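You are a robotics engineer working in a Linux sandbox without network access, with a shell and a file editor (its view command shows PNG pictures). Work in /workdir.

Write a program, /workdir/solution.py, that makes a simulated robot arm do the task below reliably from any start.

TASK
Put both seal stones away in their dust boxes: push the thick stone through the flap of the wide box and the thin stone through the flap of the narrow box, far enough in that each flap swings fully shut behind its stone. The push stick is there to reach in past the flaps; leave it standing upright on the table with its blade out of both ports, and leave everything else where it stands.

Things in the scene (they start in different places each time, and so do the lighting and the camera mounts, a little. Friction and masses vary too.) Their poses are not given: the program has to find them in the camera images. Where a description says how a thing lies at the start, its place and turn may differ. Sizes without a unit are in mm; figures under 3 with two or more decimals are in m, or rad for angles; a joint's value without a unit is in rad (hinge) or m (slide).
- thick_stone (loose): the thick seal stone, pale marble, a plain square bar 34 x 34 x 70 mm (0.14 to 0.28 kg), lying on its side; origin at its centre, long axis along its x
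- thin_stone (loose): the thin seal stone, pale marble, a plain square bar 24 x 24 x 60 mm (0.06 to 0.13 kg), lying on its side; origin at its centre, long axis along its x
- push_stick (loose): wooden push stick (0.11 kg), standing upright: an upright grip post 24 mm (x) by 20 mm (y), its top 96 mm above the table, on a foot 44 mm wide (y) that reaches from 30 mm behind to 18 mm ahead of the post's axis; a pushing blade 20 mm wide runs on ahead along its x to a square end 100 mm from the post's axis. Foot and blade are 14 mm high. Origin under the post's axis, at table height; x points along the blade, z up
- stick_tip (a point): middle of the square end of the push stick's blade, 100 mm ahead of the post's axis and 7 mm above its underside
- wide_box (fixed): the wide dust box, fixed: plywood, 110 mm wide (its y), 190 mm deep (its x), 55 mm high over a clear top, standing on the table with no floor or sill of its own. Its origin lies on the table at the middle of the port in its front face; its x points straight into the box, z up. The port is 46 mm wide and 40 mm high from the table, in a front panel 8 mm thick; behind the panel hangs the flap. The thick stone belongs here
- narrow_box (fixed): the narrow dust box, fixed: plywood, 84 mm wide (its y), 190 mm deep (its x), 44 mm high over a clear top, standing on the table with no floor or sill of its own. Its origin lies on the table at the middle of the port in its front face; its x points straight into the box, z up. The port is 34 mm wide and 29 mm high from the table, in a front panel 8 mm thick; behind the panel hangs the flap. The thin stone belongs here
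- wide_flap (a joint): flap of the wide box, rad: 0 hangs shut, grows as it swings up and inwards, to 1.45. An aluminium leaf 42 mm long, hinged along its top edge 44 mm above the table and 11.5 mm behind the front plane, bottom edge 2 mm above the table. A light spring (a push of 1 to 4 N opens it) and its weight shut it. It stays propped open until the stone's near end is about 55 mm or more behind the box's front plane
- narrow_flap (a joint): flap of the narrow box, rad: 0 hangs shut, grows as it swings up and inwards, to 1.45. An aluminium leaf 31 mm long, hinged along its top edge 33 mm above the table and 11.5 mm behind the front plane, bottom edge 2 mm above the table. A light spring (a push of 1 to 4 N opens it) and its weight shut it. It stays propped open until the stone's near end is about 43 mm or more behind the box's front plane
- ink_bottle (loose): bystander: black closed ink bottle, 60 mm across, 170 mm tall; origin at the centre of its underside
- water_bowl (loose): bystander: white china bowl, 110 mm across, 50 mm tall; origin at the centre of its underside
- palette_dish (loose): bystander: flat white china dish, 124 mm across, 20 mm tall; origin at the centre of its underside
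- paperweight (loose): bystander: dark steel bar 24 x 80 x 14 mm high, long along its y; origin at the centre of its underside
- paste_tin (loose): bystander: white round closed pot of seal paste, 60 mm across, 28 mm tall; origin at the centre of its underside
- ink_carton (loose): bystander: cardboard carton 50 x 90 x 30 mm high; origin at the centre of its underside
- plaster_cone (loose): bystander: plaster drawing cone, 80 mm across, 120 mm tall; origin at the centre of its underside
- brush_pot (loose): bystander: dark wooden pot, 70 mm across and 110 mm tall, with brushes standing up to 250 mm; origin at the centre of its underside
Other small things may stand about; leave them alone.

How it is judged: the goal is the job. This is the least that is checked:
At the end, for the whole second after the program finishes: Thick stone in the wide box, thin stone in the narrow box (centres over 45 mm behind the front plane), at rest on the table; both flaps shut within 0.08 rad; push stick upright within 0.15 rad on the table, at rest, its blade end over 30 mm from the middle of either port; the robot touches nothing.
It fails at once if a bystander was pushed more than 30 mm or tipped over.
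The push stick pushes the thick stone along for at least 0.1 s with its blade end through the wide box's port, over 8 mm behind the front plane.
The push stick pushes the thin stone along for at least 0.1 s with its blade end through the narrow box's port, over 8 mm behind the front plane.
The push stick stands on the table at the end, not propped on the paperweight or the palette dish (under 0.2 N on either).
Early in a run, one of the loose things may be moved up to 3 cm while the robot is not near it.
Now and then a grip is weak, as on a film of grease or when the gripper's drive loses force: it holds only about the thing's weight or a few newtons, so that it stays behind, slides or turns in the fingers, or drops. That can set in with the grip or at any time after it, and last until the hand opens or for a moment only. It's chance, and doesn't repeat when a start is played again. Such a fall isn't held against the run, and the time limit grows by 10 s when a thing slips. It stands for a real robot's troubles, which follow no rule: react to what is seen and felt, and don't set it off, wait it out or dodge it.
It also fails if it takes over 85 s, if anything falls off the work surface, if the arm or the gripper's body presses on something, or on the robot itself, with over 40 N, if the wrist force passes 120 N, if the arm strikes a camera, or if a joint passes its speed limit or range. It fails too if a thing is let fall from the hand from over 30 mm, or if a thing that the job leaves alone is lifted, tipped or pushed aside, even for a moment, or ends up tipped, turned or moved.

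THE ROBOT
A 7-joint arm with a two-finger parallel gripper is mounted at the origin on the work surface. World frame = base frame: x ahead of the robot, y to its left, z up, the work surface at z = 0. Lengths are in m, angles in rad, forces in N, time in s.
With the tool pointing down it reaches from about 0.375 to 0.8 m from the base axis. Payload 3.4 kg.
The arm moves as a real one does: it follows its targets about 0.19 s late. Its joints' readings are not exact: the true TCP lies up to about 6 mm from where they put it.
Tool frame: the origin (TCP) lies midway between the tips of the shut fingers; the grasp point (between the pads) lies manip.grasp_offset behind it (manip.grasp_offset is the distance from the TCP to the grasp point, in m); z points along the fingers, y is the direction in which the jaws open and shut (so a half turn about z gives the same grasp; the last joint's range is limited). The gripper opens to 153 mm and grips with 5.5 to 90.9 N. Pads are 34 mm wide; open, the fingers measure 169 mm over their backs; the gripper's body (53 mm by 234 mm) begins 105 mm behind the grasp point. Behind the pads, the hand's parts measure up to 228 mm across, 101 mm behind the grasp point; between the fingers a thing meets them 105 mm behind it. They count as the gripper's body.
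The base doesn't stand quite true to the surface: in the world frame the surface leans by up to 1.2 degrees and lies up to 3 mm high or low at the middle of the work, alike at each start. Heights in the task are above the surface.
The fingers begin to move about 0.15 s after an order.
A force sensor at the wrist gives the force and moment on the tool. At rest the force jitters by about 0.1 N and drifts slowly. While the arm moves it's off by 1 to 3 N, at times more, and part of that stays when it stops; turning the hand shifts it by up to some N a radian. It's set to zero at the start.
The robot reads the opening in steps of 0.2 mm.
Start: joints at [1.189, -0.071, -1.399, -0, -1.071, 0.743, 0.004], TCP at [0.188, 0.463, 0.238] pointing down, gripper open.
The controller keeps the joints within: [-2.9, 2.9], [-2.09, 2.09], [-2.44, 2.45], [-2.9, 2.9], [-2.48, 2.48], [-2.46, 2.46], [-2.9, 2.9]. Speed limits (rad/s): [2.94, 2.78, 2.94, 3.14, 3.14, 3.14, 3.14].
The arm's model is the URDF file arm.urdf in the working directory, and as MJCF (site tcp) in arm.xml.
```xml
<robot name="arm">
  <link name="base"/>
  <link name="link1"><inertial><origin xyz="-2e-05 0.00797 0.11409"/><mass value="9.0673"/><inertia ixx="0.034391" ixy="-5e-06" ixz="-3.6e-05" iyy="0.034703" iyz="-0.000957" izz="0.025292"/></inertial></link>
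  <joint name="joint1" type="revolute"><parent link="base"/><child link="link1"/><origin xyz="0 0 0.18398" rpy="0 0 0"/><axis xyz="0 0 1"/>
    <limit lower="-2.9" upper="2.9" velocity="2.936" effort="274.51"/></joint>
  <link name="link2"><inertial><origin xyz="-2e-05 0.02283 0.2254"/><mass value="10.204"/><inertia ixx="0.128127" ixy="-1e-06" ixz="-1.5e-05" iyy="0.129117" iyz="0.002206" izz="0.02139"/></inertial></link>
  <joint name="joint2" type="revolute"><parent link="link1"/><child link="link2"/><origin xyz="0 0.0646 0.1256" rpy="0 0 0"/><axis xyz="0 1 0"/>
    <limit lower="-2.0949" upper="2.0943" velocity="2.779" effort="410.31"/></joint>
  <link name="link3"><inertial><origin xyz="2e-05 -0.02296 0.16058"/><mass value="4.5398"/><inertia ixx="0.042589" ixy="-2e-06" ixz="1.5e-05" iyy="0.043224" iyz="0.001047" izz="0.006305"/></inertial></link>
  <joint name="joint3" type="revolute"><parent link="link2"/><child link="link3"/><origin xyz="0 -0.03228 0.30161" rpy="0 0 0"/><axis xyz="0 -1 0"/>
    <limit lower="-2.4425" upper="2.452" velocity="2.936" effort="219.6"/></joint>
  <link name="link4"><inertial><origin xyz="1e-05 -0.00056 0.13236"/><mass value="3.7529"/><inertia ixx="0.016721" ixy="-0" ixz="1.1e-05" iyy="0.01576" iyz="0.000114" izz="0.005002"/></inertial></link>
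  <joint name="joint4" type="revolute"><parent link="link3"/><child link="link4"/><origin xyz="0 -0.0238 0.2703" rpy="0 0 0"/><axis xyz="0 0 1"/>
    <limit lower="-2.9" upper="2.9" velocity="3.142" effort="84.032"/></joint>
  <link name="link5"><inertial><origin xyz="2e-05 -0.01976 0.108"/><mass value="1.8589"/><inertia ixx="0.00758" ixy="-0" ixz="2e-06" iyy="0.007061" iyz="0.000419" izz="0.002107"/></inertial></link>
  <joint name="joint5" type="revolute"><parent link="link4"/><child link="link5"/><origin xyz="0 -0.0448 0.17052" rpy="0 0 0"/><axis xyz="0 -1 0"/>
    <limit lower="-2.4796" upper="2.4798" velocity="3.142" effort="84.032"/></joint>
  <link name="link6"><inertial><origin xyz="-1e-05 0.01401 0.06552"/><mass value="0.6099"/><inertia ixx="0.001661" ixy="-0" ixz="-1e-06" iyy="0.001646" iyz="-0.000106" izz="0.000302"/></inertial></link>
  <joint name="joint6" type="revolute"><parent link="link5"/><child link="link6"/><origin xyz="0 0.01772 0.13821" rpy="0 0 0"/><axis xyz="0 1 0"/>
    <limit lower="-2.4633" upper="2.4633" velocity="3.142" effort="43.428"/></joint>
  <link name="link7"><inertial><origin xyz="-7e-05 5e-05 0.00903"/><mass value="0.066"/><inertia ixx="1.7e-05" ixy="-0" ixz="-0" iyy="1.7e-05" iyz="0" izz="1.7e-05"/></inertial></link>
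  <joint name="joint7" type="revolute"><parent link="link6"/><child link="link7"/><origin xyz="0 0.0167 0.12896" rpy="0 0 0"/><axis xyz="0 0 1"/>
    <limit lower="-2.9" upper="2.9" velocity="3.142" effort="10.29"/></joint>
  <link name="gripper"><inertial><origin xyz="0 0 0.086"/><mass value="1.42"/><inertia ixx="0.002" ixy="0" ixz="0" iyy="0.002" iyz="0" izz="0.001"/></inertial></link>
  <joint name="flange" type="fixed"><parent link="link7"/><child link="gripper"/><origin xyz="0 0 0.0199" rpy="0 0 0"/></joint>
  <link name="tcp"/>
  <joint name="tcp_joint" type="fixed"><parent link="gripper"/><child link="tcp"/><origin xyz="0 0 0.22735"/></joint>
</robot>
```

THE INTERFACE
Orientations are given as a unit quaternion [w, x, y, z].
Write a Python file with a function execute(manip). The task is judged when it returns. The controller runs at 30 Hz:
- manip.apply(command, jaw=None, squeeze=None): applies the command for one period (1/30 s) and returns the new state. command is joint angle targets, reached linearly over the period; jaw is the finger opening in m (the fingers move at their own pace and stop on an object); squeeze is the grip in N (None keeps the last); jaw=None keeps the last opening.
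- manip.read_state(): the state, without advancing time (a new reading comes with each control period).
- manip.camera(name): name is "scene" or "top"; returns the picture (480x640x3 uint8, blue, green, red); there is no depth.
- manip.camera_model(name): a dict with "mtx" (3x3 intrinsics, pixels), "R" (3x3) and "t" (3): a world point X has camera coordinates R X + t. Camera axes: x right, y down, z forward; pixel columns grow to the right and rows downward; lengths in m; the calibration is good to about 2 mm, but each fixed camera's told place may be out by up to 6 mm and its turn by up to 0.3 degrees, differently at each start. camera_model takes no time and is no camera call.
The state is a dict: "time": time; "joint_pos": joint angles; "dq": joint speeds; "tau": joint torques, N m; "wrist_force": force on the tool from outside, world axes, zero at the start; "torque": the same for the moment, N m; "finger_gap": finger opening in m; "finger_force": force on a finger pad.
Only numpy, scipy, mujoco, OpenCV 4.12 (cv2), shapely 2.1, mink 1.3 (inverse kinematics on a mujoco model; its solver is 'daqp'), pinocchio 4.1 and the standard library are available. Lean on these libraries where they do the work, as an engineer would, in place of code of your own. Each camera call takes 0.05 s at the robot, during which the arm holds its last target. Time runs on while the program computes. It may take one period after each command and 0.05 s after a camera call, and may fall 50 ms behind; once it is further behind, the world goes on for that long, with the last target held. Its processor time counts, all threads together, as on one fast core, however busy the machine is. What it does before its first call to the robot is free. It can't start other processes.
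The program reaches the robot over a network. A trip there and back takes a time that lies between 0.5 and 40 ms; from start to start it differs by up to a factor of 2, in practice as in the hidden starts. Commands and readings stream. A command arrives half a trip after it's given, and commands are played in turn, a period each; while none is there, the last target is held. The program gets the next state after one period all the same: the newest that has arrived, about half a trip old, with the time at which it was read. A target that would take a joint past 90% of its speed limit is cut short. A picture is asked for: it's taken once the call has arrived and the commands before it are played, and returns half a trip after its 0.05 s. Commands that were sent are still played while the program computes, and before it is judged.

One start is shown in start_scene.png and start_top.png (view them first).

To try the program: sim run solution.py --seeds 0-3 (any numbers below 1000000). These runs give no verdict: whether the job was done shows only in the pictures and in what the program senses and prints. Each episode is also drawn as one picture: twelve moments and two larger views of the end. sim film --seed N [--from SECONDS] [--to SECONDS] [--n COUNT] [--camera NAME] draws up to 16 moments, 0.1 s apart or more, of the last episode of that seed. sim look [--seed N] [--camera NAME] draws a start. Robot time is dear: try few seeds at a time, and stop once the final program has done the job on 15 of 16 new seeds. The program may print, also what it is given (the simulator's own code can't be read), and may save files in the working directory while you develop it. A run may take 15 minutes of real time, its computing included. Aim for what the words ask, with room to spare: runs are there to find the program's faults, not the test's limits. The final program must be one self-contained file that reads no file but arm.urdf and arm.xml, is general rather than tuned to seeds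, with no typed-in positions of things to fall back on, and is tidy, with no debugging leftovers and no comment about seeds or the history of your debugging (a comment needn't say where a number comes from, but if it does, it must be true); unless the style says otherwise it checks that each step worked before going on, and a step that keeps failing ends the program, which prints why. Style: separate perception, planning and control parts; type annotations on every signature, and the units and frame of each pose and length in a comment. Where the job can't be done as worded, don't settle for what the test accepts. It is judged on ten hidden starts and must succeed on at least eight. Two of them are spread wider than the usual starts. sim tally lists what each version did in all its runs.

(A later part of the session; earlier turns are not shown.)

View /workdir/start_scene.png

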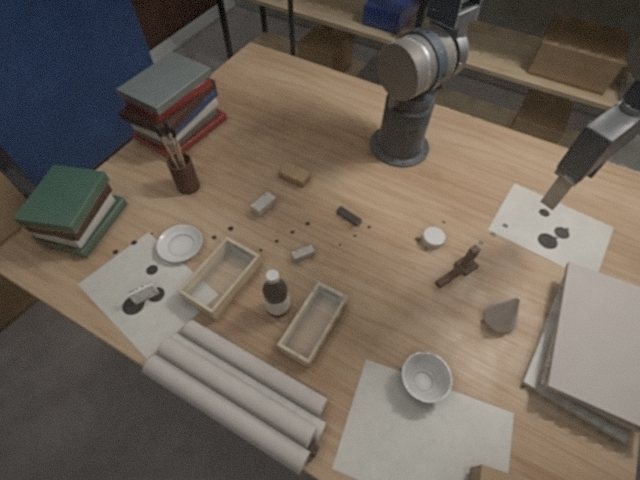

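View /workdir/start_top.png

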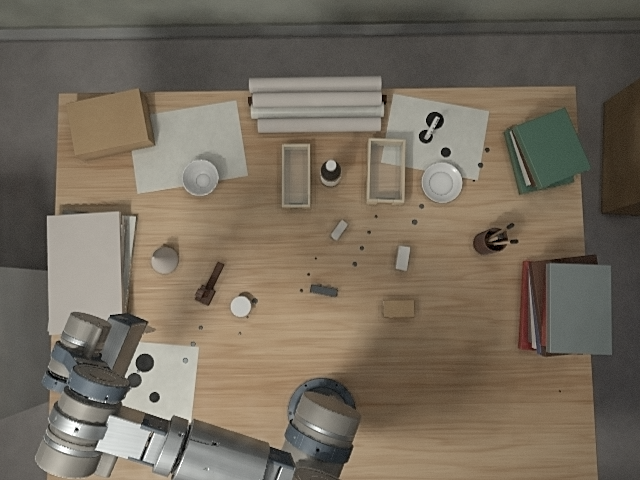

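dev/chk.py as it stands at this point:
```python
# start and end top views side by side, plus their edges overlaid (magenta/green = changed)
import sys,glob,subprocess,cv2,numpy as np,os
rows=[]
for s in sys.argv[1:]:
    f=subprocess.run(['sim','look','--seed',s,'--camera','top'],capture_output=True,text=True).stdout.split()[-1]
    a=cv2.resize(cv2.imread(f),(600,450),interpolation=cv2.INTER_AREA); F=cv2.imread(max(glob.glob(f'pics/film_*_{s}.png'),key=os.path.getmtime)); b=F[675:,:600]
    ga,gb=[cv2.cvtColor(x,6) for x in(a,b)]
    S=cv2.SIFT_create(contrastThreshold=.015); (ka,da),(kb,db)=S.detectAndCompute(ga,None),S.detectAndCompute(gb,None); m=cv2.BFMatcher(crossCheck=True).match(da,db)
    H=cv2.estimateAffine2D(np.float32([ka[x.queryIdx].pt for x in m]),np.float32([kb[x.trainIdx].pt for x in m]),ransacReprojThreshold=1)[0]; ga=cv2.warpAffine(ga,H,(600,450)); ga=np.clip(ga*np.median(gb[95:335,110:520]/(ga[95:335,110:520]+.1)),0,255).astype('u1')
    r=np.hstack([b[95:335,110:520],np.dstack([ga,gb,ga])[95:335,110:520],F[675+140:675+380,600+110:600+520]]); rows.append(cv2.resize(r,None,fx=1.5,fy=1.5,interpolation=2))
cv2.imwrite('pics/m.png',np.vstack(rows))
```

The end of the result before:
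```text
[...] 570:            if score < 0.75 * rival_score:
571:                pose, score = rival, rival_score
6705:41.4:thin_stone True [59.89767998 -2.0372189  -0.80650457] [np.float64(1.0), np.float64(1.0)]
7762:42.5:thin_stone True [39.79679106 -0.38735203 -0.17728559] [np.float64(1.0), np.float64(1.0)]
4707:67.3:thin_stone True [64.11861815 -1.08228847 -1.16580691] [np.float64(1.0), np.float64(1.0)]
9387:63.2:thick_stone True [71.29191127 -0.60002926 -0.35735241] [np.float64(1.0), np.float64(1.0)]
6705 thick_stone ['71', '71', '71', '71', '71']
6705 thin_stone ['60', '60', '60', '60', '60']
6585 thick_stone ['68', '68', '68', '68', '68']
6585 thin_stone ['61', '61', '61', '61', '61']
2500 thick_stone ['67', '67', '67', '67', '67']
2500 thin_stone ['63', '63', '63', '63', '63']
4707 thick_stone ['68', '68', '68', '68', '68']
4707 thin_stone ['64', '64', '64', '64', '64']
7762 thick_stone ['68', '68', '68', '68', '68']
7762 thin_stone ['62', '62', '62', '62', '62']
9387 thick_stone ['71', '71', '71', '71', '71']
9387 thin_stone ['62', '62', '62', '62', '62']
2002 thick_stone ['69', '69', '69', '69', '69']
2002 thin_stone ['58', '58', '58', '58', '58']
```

```bash
cd /workdir; md5sum solution.py; sim run solution.py --seeds 112-115; python dev/chk.py 112 113 114 115
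```

View /workdir/pics/m.png

```text
e492754d21ce24281de78aafc2331fa5  solution.py
seed 112: ran (72.87 s, 2.09 s of it while the program computed)
  peaks (forces smoothed over 0.04 s; joint_speed as a share of its limit): {'wrist_N': 22.05, 'joint_speed': 0.69}
  printed:
    45.6 s: the grip on push_stick fell to 6 N
    Done: thick_stone is 70 mm into wide_box, whose flap shuts from 55 mm
    Done: thin_stone is 63 mm into narrow_box, whose flap shuts from 43 mm
seed 113: ran (54.5 s, 1.88 s of it while the program computed)
  peaks (forces smoothed over 0.04 s; joint_speed as a share of its limit): {'wrist_N': 21.63, 'joint_speed': 0.7}
  printed:
    Done: thick_stone is 71 mm into wide_box, whose flap shuts from 55 mm
    Done: thin_stone is 62 mm into narrow_box, whose flap shuts from 43 mm
seed 114: ran (66.62 s, 2.08 s of it while the program computed)
  peaks (forces smoothed over 0.04 s; joint_speed as a share of its limit): {'wrist_N': 22.15, 'joint_speed': 0.72}
  printed:
    Done: thick_stone is 70 mm into wide_box, whose flap shuts from 55 mm
    Done: thin_stone is 63 mm into narrow_box, whose flap shuts from 43 mm
seed 115: ran (59.41 s, 2.13 s of it while the program computed)
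  peaks (forces smoothed over 0.04 s; joint_speed as a share of its limit): {'wrist_N': 23.68, 'joint_speed': 0.68}
  printed:
    Done: thick_stone is 72 mm into wide_box, whose flap shuts from 55 mm
    Done: thin_stone is 64 mm into narrow_box, whose flap shuts from 43 mm
seed 112 drawn, picture: /workdir/pics/film_65_112.png
seed 113 drawn, picture: /workdir/pics/film_65_113.png
seed 114 drawn, picture: /workdir/pics/film_65_114.png
seed 115 drawn, picture: /workdir/pics/film_65_115.png
4 run
```

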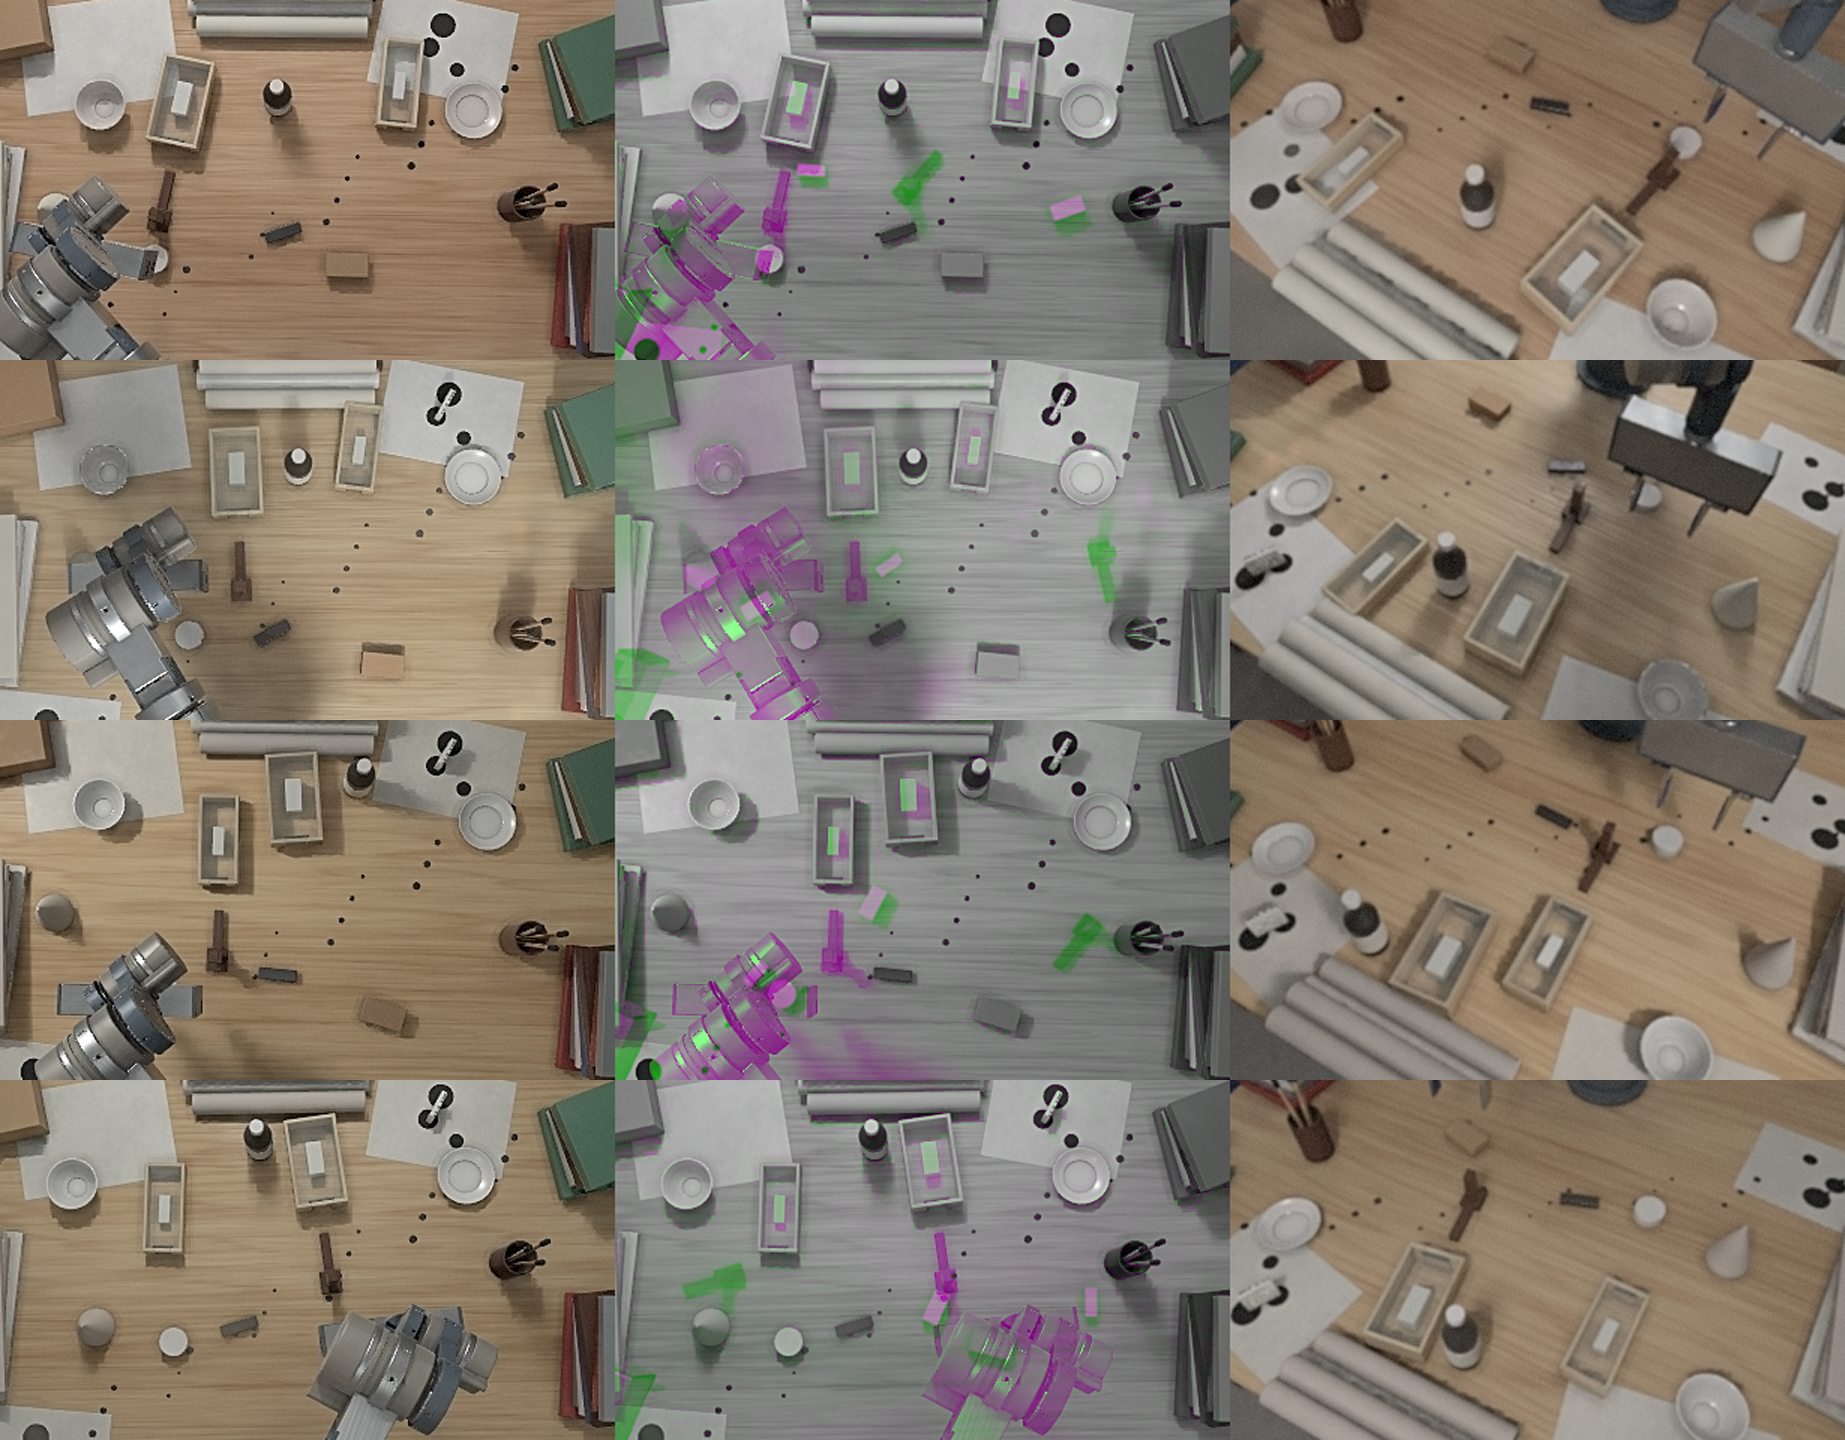

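```bash
cd /workdir; sim run solution.py --seeds 116-119; python dev/chk.py 116 117 118 119
```

View /workdir/pics/m.png

```text
seed 116: ran (58.11 s, 1.93 s of it while the program computed)
  peaks (forces smoothed over 0.04 s; joint_speed as a share of its limit): {'wrist_N': 23.06, 'joint_speed': 0.71}
  printed:
    Done: thick_stone is 67 mm into wide_box, whose flap shuts from 55 mm
    Done: thin_stone is 59 mm into narrow_box, whose flap shuts from 43 mm
seed 117: ran (56.73 s, 1.34 s of it while the program computed)
  peaks (forces smoothed over 0.04 s; joint_speed as a share of its limit): {'wrist_N': 23.14, 'joint_speed': 0.7}
  printed:
    Done: thick_stone is 70 mm into wide_box, whose flap shuts from 55 mm
    Done: thin_stone is 61 mm into narrow_box, whose flap shuts from 43 mm
seed 118: ran (61.76 s, 1.5 s of it while the program computed)
  peaks (forces smoothed over 0.04 s; joint_speed as a share of its limit): {'wrist_N': 23.71, 'joint_speed': 0.66}
  printed:
    26.6 s: the grip on thin_stone fell to 8 N
    Done: thick_stone is 67 mm into wide_box, whose flap shuts from 55 mm
    Done: thin_stone is 63 mm into narrow_box, whose flap shuts from 43 mm
seed 119: ran (51.97 s, 1.56 s of it while the program computed)
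  peaks (forces smoothed over 0.04 s; joint_speed as a share of its limit): {'wrist_N': 22.0, 'joint_speed': 0.66}
  printed:
    Done: thick_stone is 67 mm into wide_box, whose flap shuts from 55 mm
    Done: thin_stone is 58 mm into narrow_box, whose flap shuts from 43 mm
seed 116 drawn, picture: /workdir/pics/film_69_116.png
seed 117 drawn, picture: /workdir/pics/film_69_117.png
seed 118 drawn, picture: /workdir/pics/film_69_118.png
seed 119 drawn, picture: /workdir/pics/film_69_119.png
4 run
```

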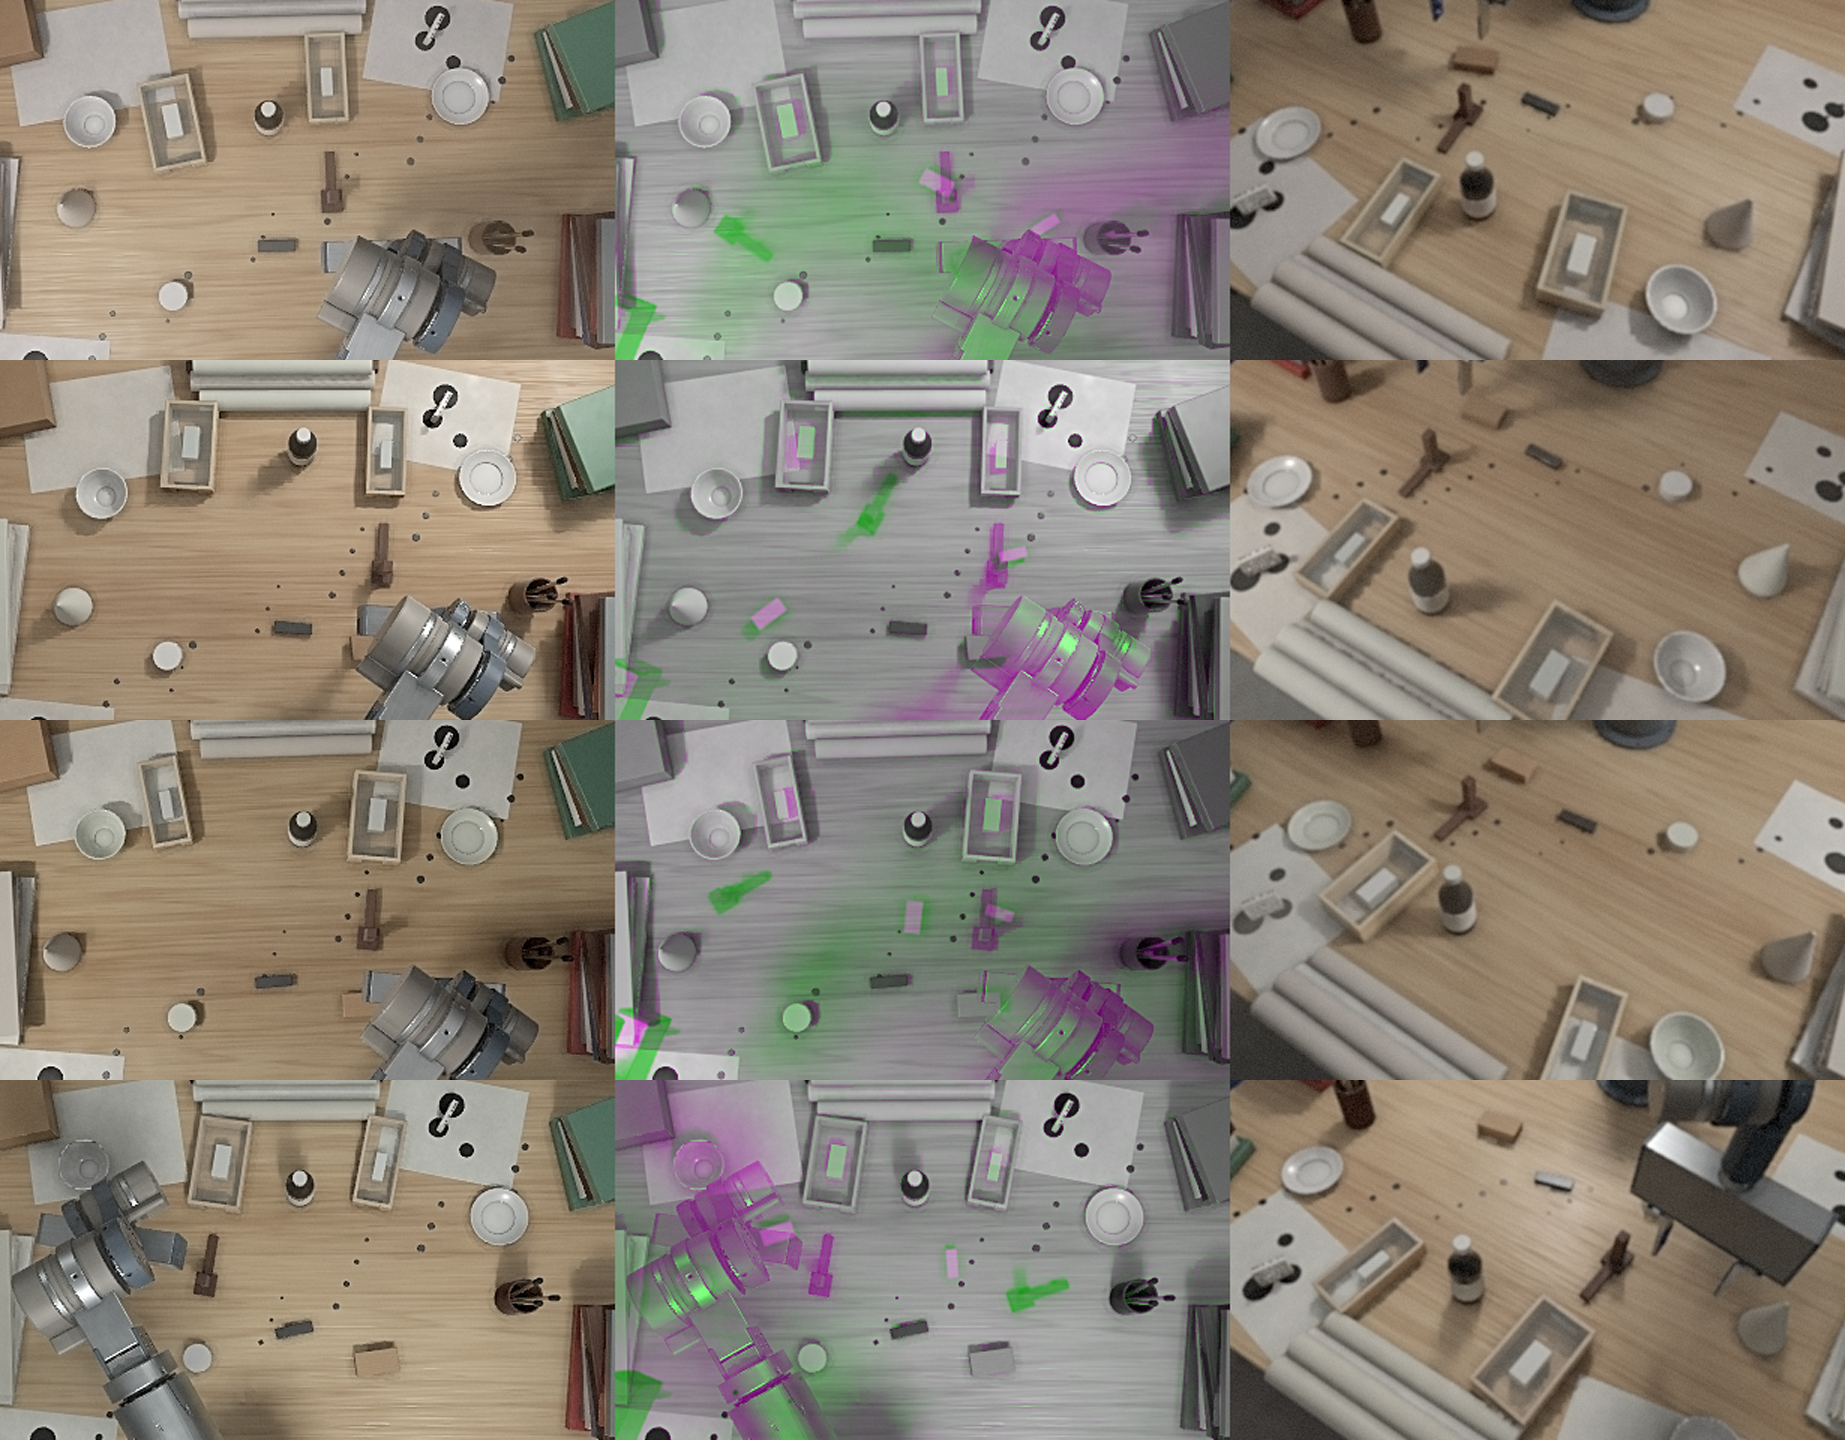

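```bash
cd /workdir; sim run solution.py --seeds 120-123; python dev/chk.py 120 121 122 123
```

View /workdir/pics/m.png

```text
seed 120: ran (67.03 s, 2.19 s of it while the program computed)
  peaks (forces smoothed over 0.04 s; joint_speed as a share of its limit): {'wrist_N': 22.53, 'joint_speed': 0.65}
  printed:
    31.8 s: the grip on push_stick fell to 6 N
    Done: thick_stone is 68 mm into wide_box, whose flap shuts from 55 mm
    Done: thin_stone is 60 mm into narrow_box, whose flap shuts from 43 mm
seed 121: ran (53.48 s, 1.48 s of it while the program computed)
  peaks (forces smoothed over 0.04 s; joint_speed as a share of its limit): {'wrist_N': 24.16, 'joint_speed': 0.68}
  printed:
    Done: thick_stone is 72 mm into wide_box, whose flap shuts from 55 mm
    Done: thin_stone is 63 mm into narrow_box, whose flap shuts from 43 mm
seed 122: ran (52.16 s, 1.19 s of it while the program computed)
  peaks (forces smoothed over 0.04 s; joint_speed as a share of its limit): {'wrist_N': 24.16, 'joint_speed': 0.68}
  printed:
    Done: thick_stone is 69 mm into wide_box, whose flap shuts from 55 mm
    Done: thin_stone is 61 mm into narrow_box, whose flap shuts from 43 mm
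seed 123: ran (46.31 s, 1.8 s of it while the program computed)
  peaks (forces smoothed over 0.04 s; joint_speed as a share of its limit): {'wrist_N': 25.9, 'joint_speed': 0.64}
  printed:
    Done: thick_stone is 67 mm into wide_box, whose flap shuts from 55 mm
    Done: thin_stone is 64 mm into narrow_box, whose flap shuts from 43 mm
seed 120 drawn, picture: /workdir/pics/film_73_120.png
seed 121 drawn, picture: /workdir/pics/film_73_121.png
seed 122 drawn, picture: /workdir/pics/film_73_122.png
seed 123 drawn, picture: /workdir/pics/film_73_123.png
4 run
```

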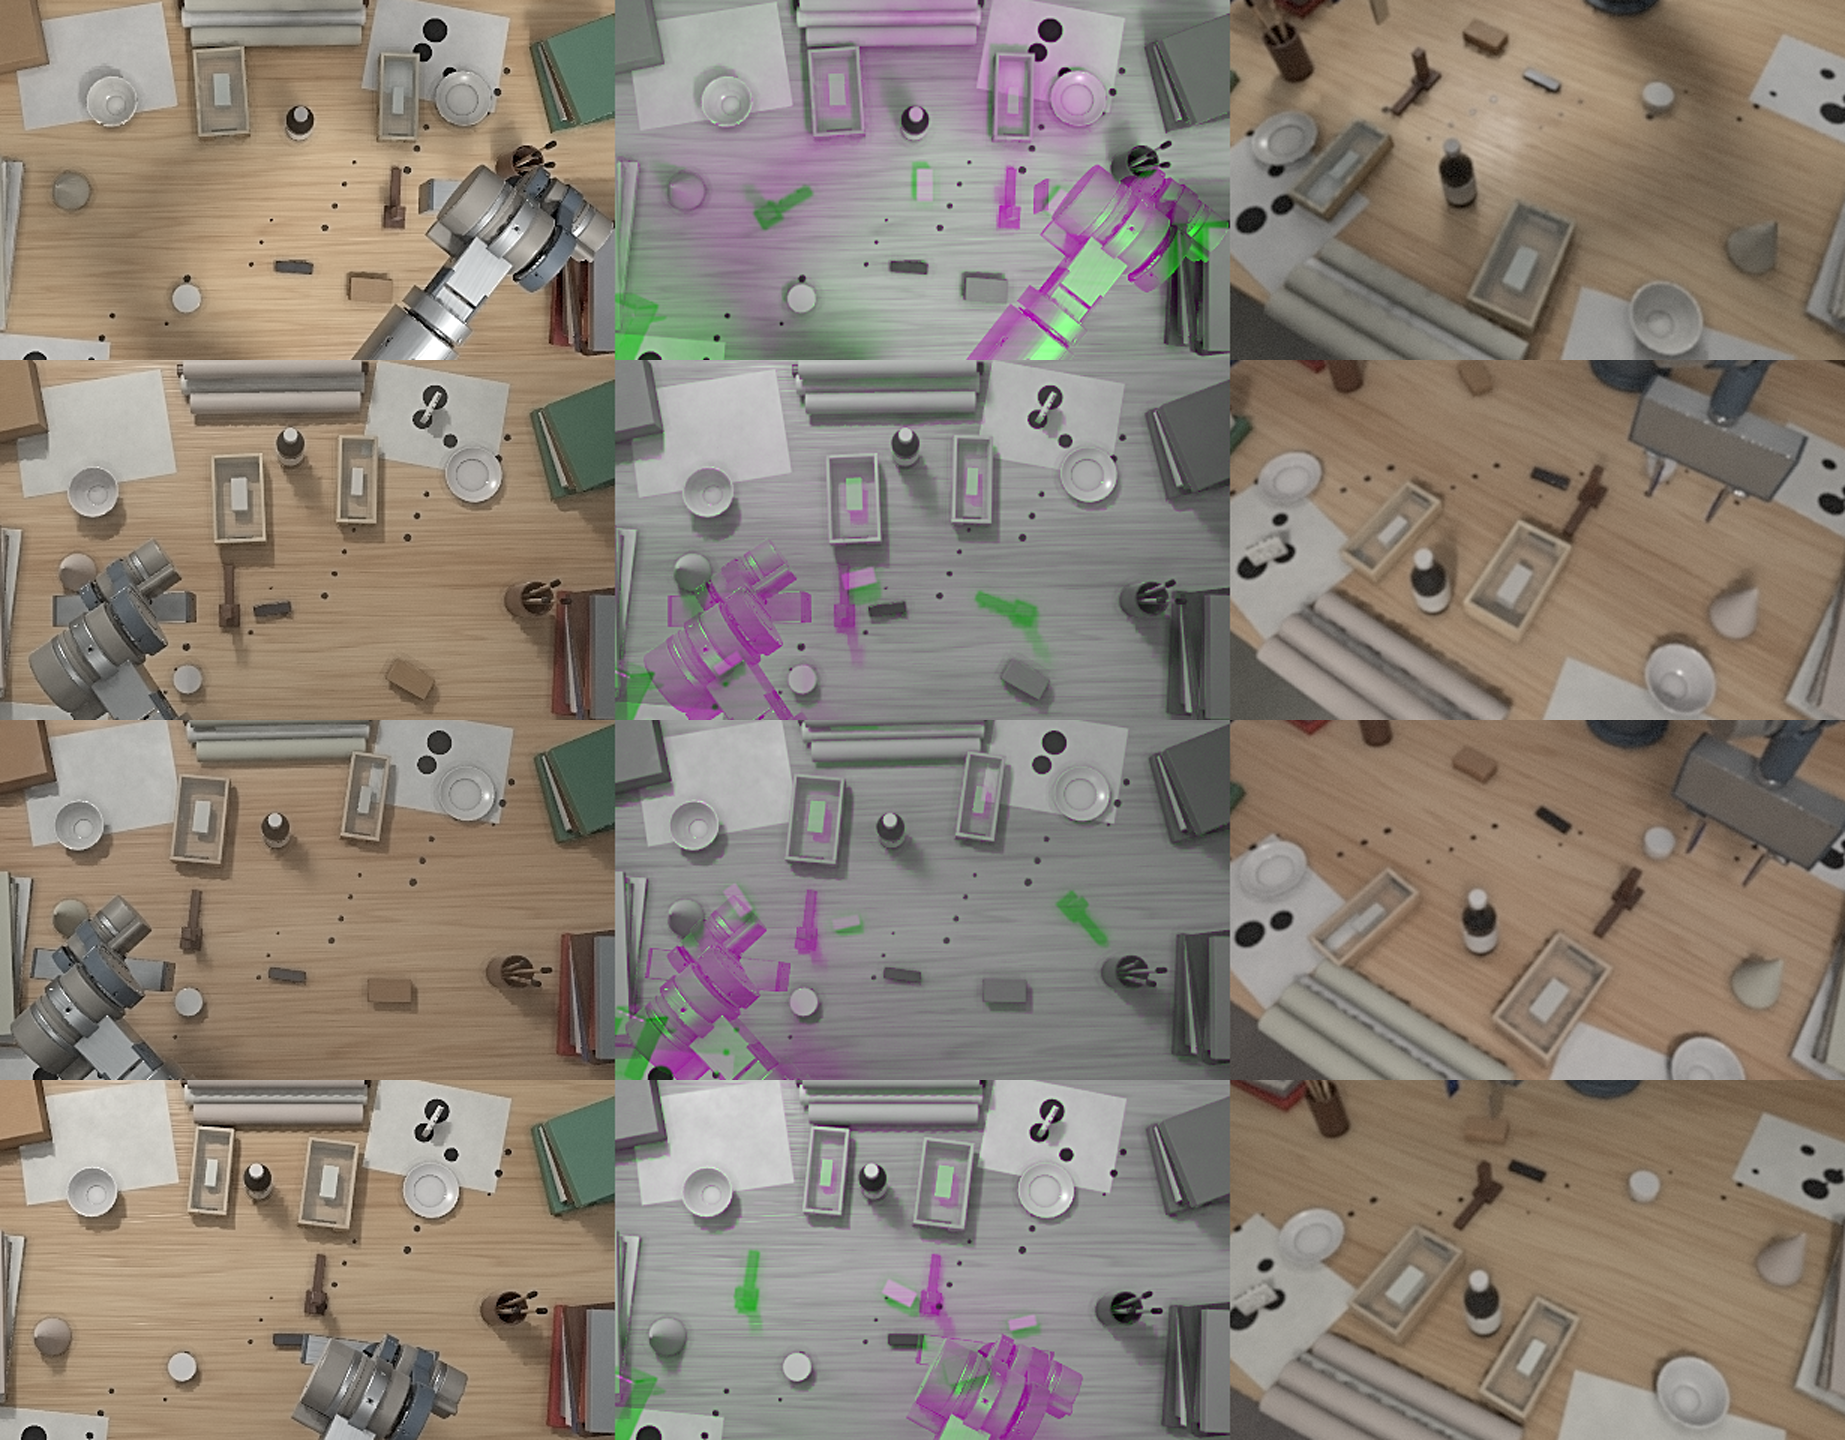

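```bash
cd /workdir; md5sum solution.py; sim run solution.py --seeds 124-127; python dev/chk.py 124 125 126 127
```

View /workdir/pics/m.png

```text
e492754d21ce24281de78aafc2331fa5  solution.py
seed 124: ran (51.37 s, 1.47 s of it while the program computed)
  peaks (forces smoothed over 0.04 s; joint_speed as a share of its limit): {'wrist_N': 25.23, 'joint_speed': 0.65}
  printed:
    Done: thick_stone is 70 mm into wide_box, whose flap shuts from 55 mm
    Done: thin_stone is 64 mm into narrow_box, whose flap shuts from 43 mm
seed 125: ran (65.53 s, 1.62 s of it while the program computed)
  peaks (forces smoothed over 0.04 s; joint_speed as a share of its limit): {'wrist_N': 23.45, 'joint_speed': 0.69}
  printed:
    13.8 s: the grip on thick_stone fell to 7 N
    Done: thick_stone is 70 mm into wide_box, whose flap shuts from 55 mm
    Done: thin_stone is 63 mm into narrow_box, whose flap shuts from 43 mm
seed 126: ran (58.3 s, 1.52 s of it while the program computed)
  peaks (forces smoothed over 0.04 s; joint_speed as a share of its limit): {'wrist_N': 25.03, 'joint_speed': 0.7}
  printed:
    Done: thick_stone is 70 mm into wide_box, whose flap shuts from 55 mm
    Done: thin_stone is 63 mm into narrow_box, whose flap shuts from 43 mm
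seed 127: ran (80.45 s, 2.99 s of it while the program computed)
  peaks (forces smoothed over 0.04 s; joint_speed as a share of its limit): {'wrist_N': 20.45, 'joint_speed': 0.7}
  printed:
    50.5 s: the grip on push_stick fell to 3 N
    Done: thick_stone is 70 mm into wide_box, whose flap shuts from 55 mm
    Done: thin_stone is 63 mm into narrow_box, whose flap shuts from 43 mm
seed 124 drawn, picture: /workdir/pics/film_77_124.png
seed 125 drawn, picture: /workdir/pics/film_77_125.png
seed 126 drawn, picture: /workdir/pics/film_77_126.png
seed 127 drawn, picture: /workdir/pics/film_77_127.png
4 run
```

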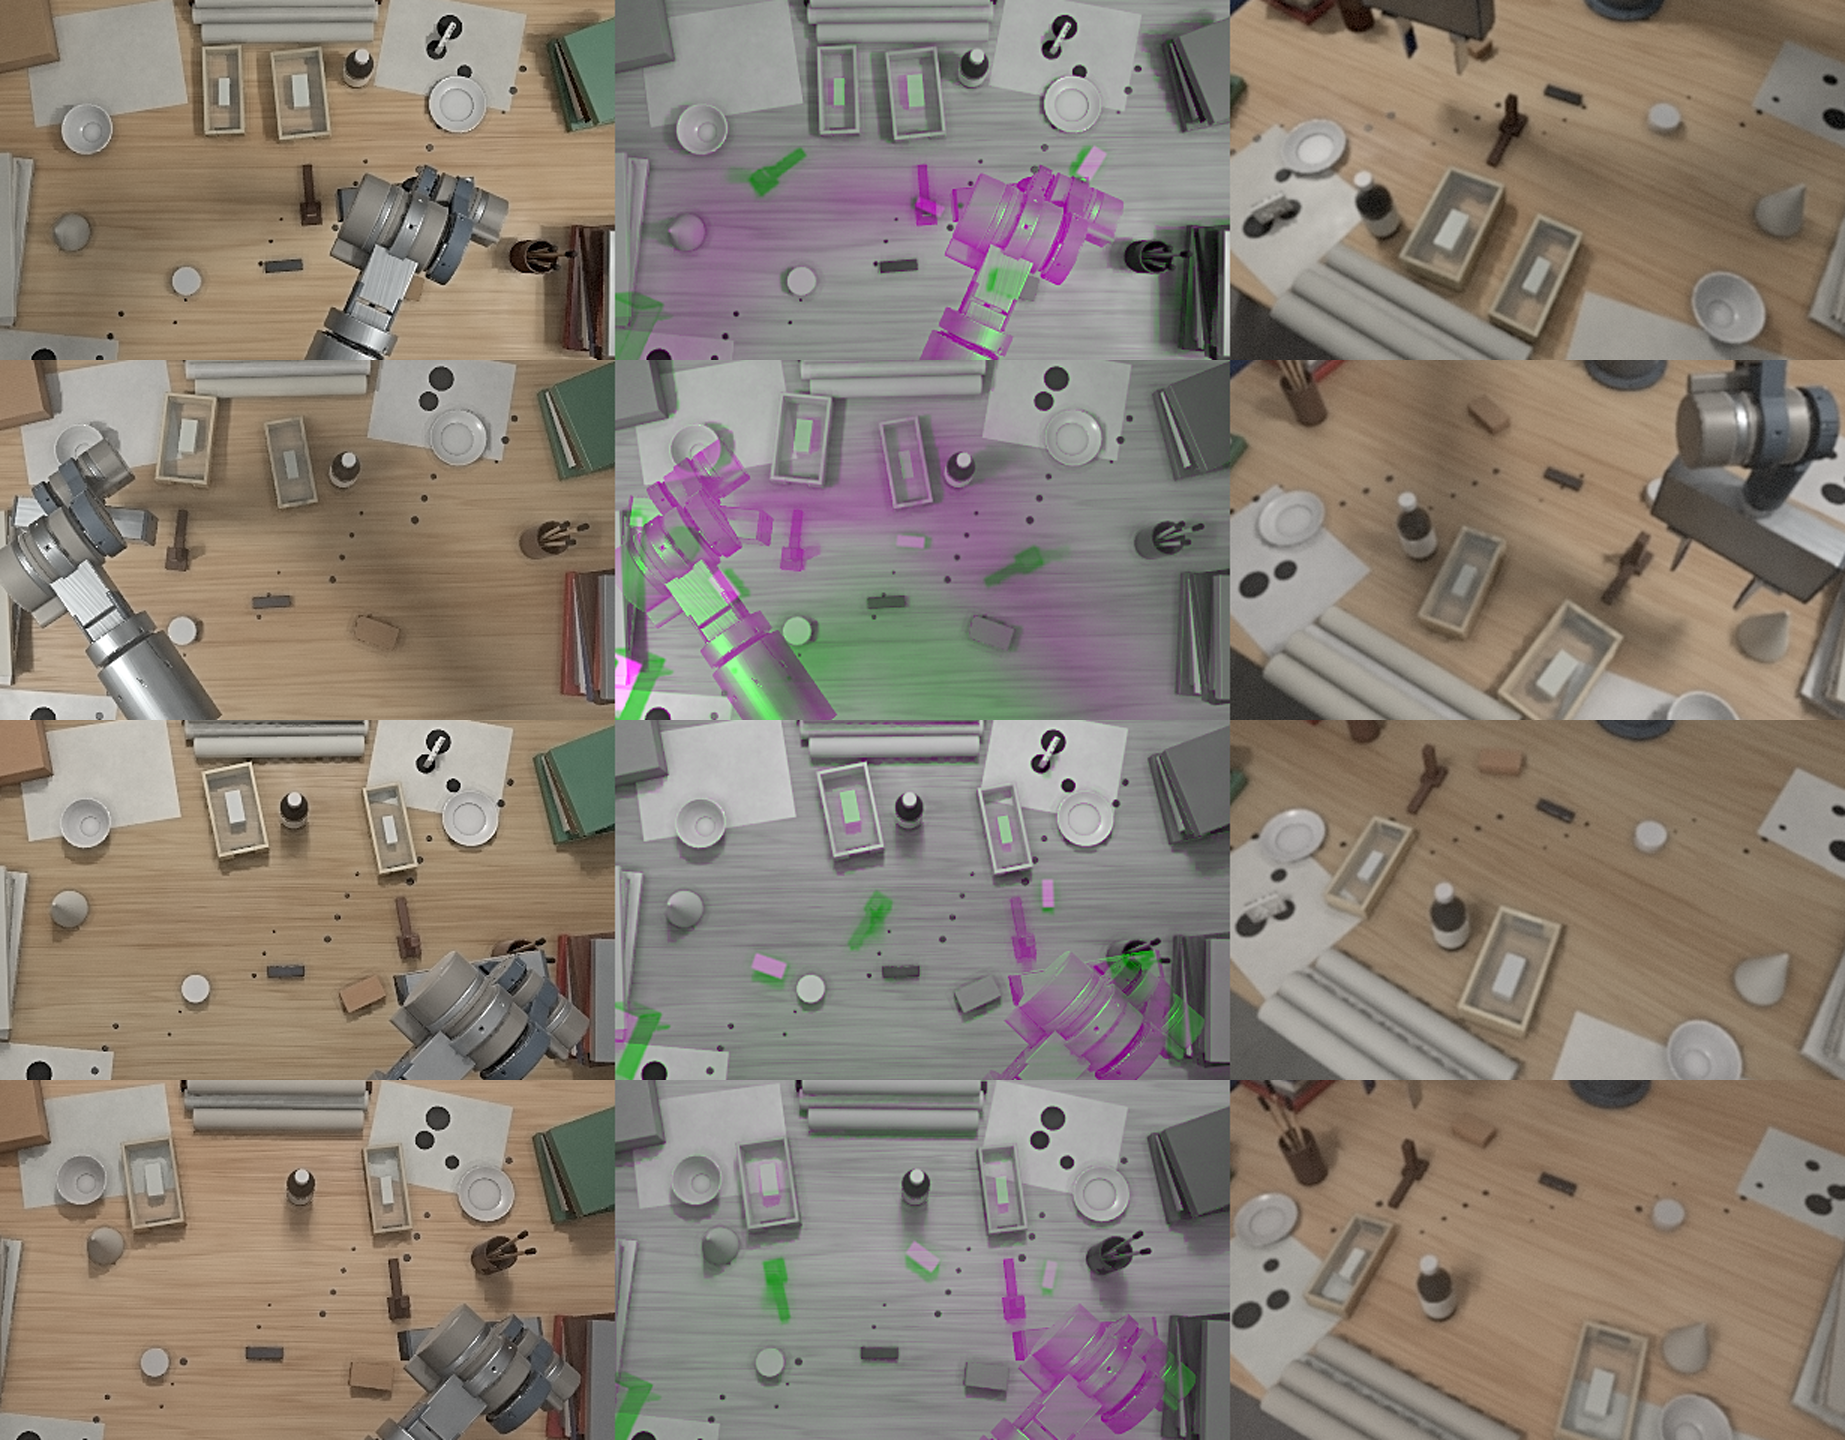

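```bash
cd /workdir; sim tally | tail -70; md5sum solution.py; wc -l solution.py; grep -n -i -E "seed|debug|todo|pickle|open\(|imwrite|print\(" solution.py
python - <<'E'
import ast,re
s=open('solution.py').read(); t=ast.parse(s)
for n in ast.walk(t):
    if isinstance(n,ast.FunctionDef):
        a=n.args
        if n.returns is None or any(x.annotation is None for x in a.args+a.kwonlyargs+[y for y in (a.vararg,a.kwarg) if y] if x.arg not in('self','cls')): print('untyped',n.name)
names={n.name for n in ast.walk(t) if isinstance(n,(ast.FunctionDef,ast.ClassDef))}|{x.id for n in t.body if isinstance(n,(ast.Assign,ast.AnnAssign)) for x in ast.walk(n) if isinstance(x,ast.Name) and isinstance(x.ctx,ast.Store)}|{(a.asname or a.name) for n in t.body if isinstance(n,(ast.Import,ast.ImportFrom)) for a in n.names}
print('unused',[n for n in names if len(re.findall(r'\b'+n+r'\b',s))<2])
E
```

```text
versions 1-5: 30 runs
version 6, dev/traced.py: 1 runs, on seeds 3; peak wrist force 24 N, highest fall 0 mm, largest shift of a thing to be left alone 0 mm
version 7, dev/traced.py: 3 runs, on seeds 3,5,11; peak wrist force 26 N, highest fall 0 mm, largest shift of a thing to be left alone 0 mm
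version 8, dev/traced.py: 4 runs, on seeds 0,5,16,19; peak wrist force 77 N, highest fall 0 mm, largest shift of a thing to be left alone 0 mm
version 9, dev/traced.py: 4 runs, on seeds 0-1,8,14; peak wrist force 25 N, highest fall 0 mm, largest shift of a thing to be left alone 0 mm
version 10, dev/inj1.py: 1 runs, on seeds 7; peak wrist force 23 N, highest fall 0 mm, largest shift of a thing to be left alone 0 mm
version 11, dev/inj2.py: 1 runs, on seeds 11; peak wrist force 60 N, highest fall 13 mm, largest shift of a thing to be left alone 19 mm
version 12, dev/inj2.py: 1 runs, on seeds 11; peak wrist force 27 N, highest fall 0 mm, largest shift of a thing to be left alone 0 mm
version 13, solution.py: 4 runs, on seeds 100-103; peak wrist force 140 N, highest fall 0 mm, largest shift of a thing to be left alone 0 mm
version 14, dev/short.py: 1 runs, on seeds 101; peak wrist force 140 N, highest fall 0 mm, largest shift of a thing to be left alone 0 mm
version 15, dev/traced.py: 3 runs, on seeds 5,101,111; peak wrist force 26 N, highest fall 0 mm, largest shift of a thing to be left alone 0 mm
version 16, solution.py: 8 runs, on seeds 104-111; peak wrist force 26 N, highest fall 0 mm, largest shift of a thing to be left alone 0 mm
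version 17, solution.py as it stands: 16 runs, on seeds 112-127; peak wrist force 26 N, highest fall 1 mm, largest shift of a thing to be left alone 0 mm
e492754d21ce24281de78aafc2331fa5  solution.py
1571 solution.py
169:def footprint(name: str, pose: Pose) -> Shape:
544:        taken = shapely.union_all([footprint(other, pose) for other, pose in self.poses.items()])
559:            if footprint(name, last).intersects(footprint(box, self.poses[box]).buffer(-BOX_WALL)):
608:        known = shapely.union_all([footprint(name, pose) for name, pose in self.poses.items()])
915:        clear = list(itertools.islice((i for i in order if not footprint(name, goals[i]).intersects(aprons)), 60))
984:        targets = np.vstack([at_height(sample_points(footprint(name, self.poses[name]).buffer(spread), 0.02),
1244:            self.open(grip.width + 0.016)
1248:            self.open(grip.opening)
1252:    def open(self, opening: float) -> None:
1299:                print(f"{self.arm.state['time']:.1f} s: {mishap}")
1335:            self.arm.open(grip.width + 0.028)
1444:        self.arm.open(transfer.grip.opening)
1567:        print(f"Stopped: {error}")
1570:        print(f"Done: {pair.stone} is {1000 * job.planner.stone_in_box(pair)[0]:.0f} mm into {pair.box}, "
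unused ['annotations', 'execute']
```

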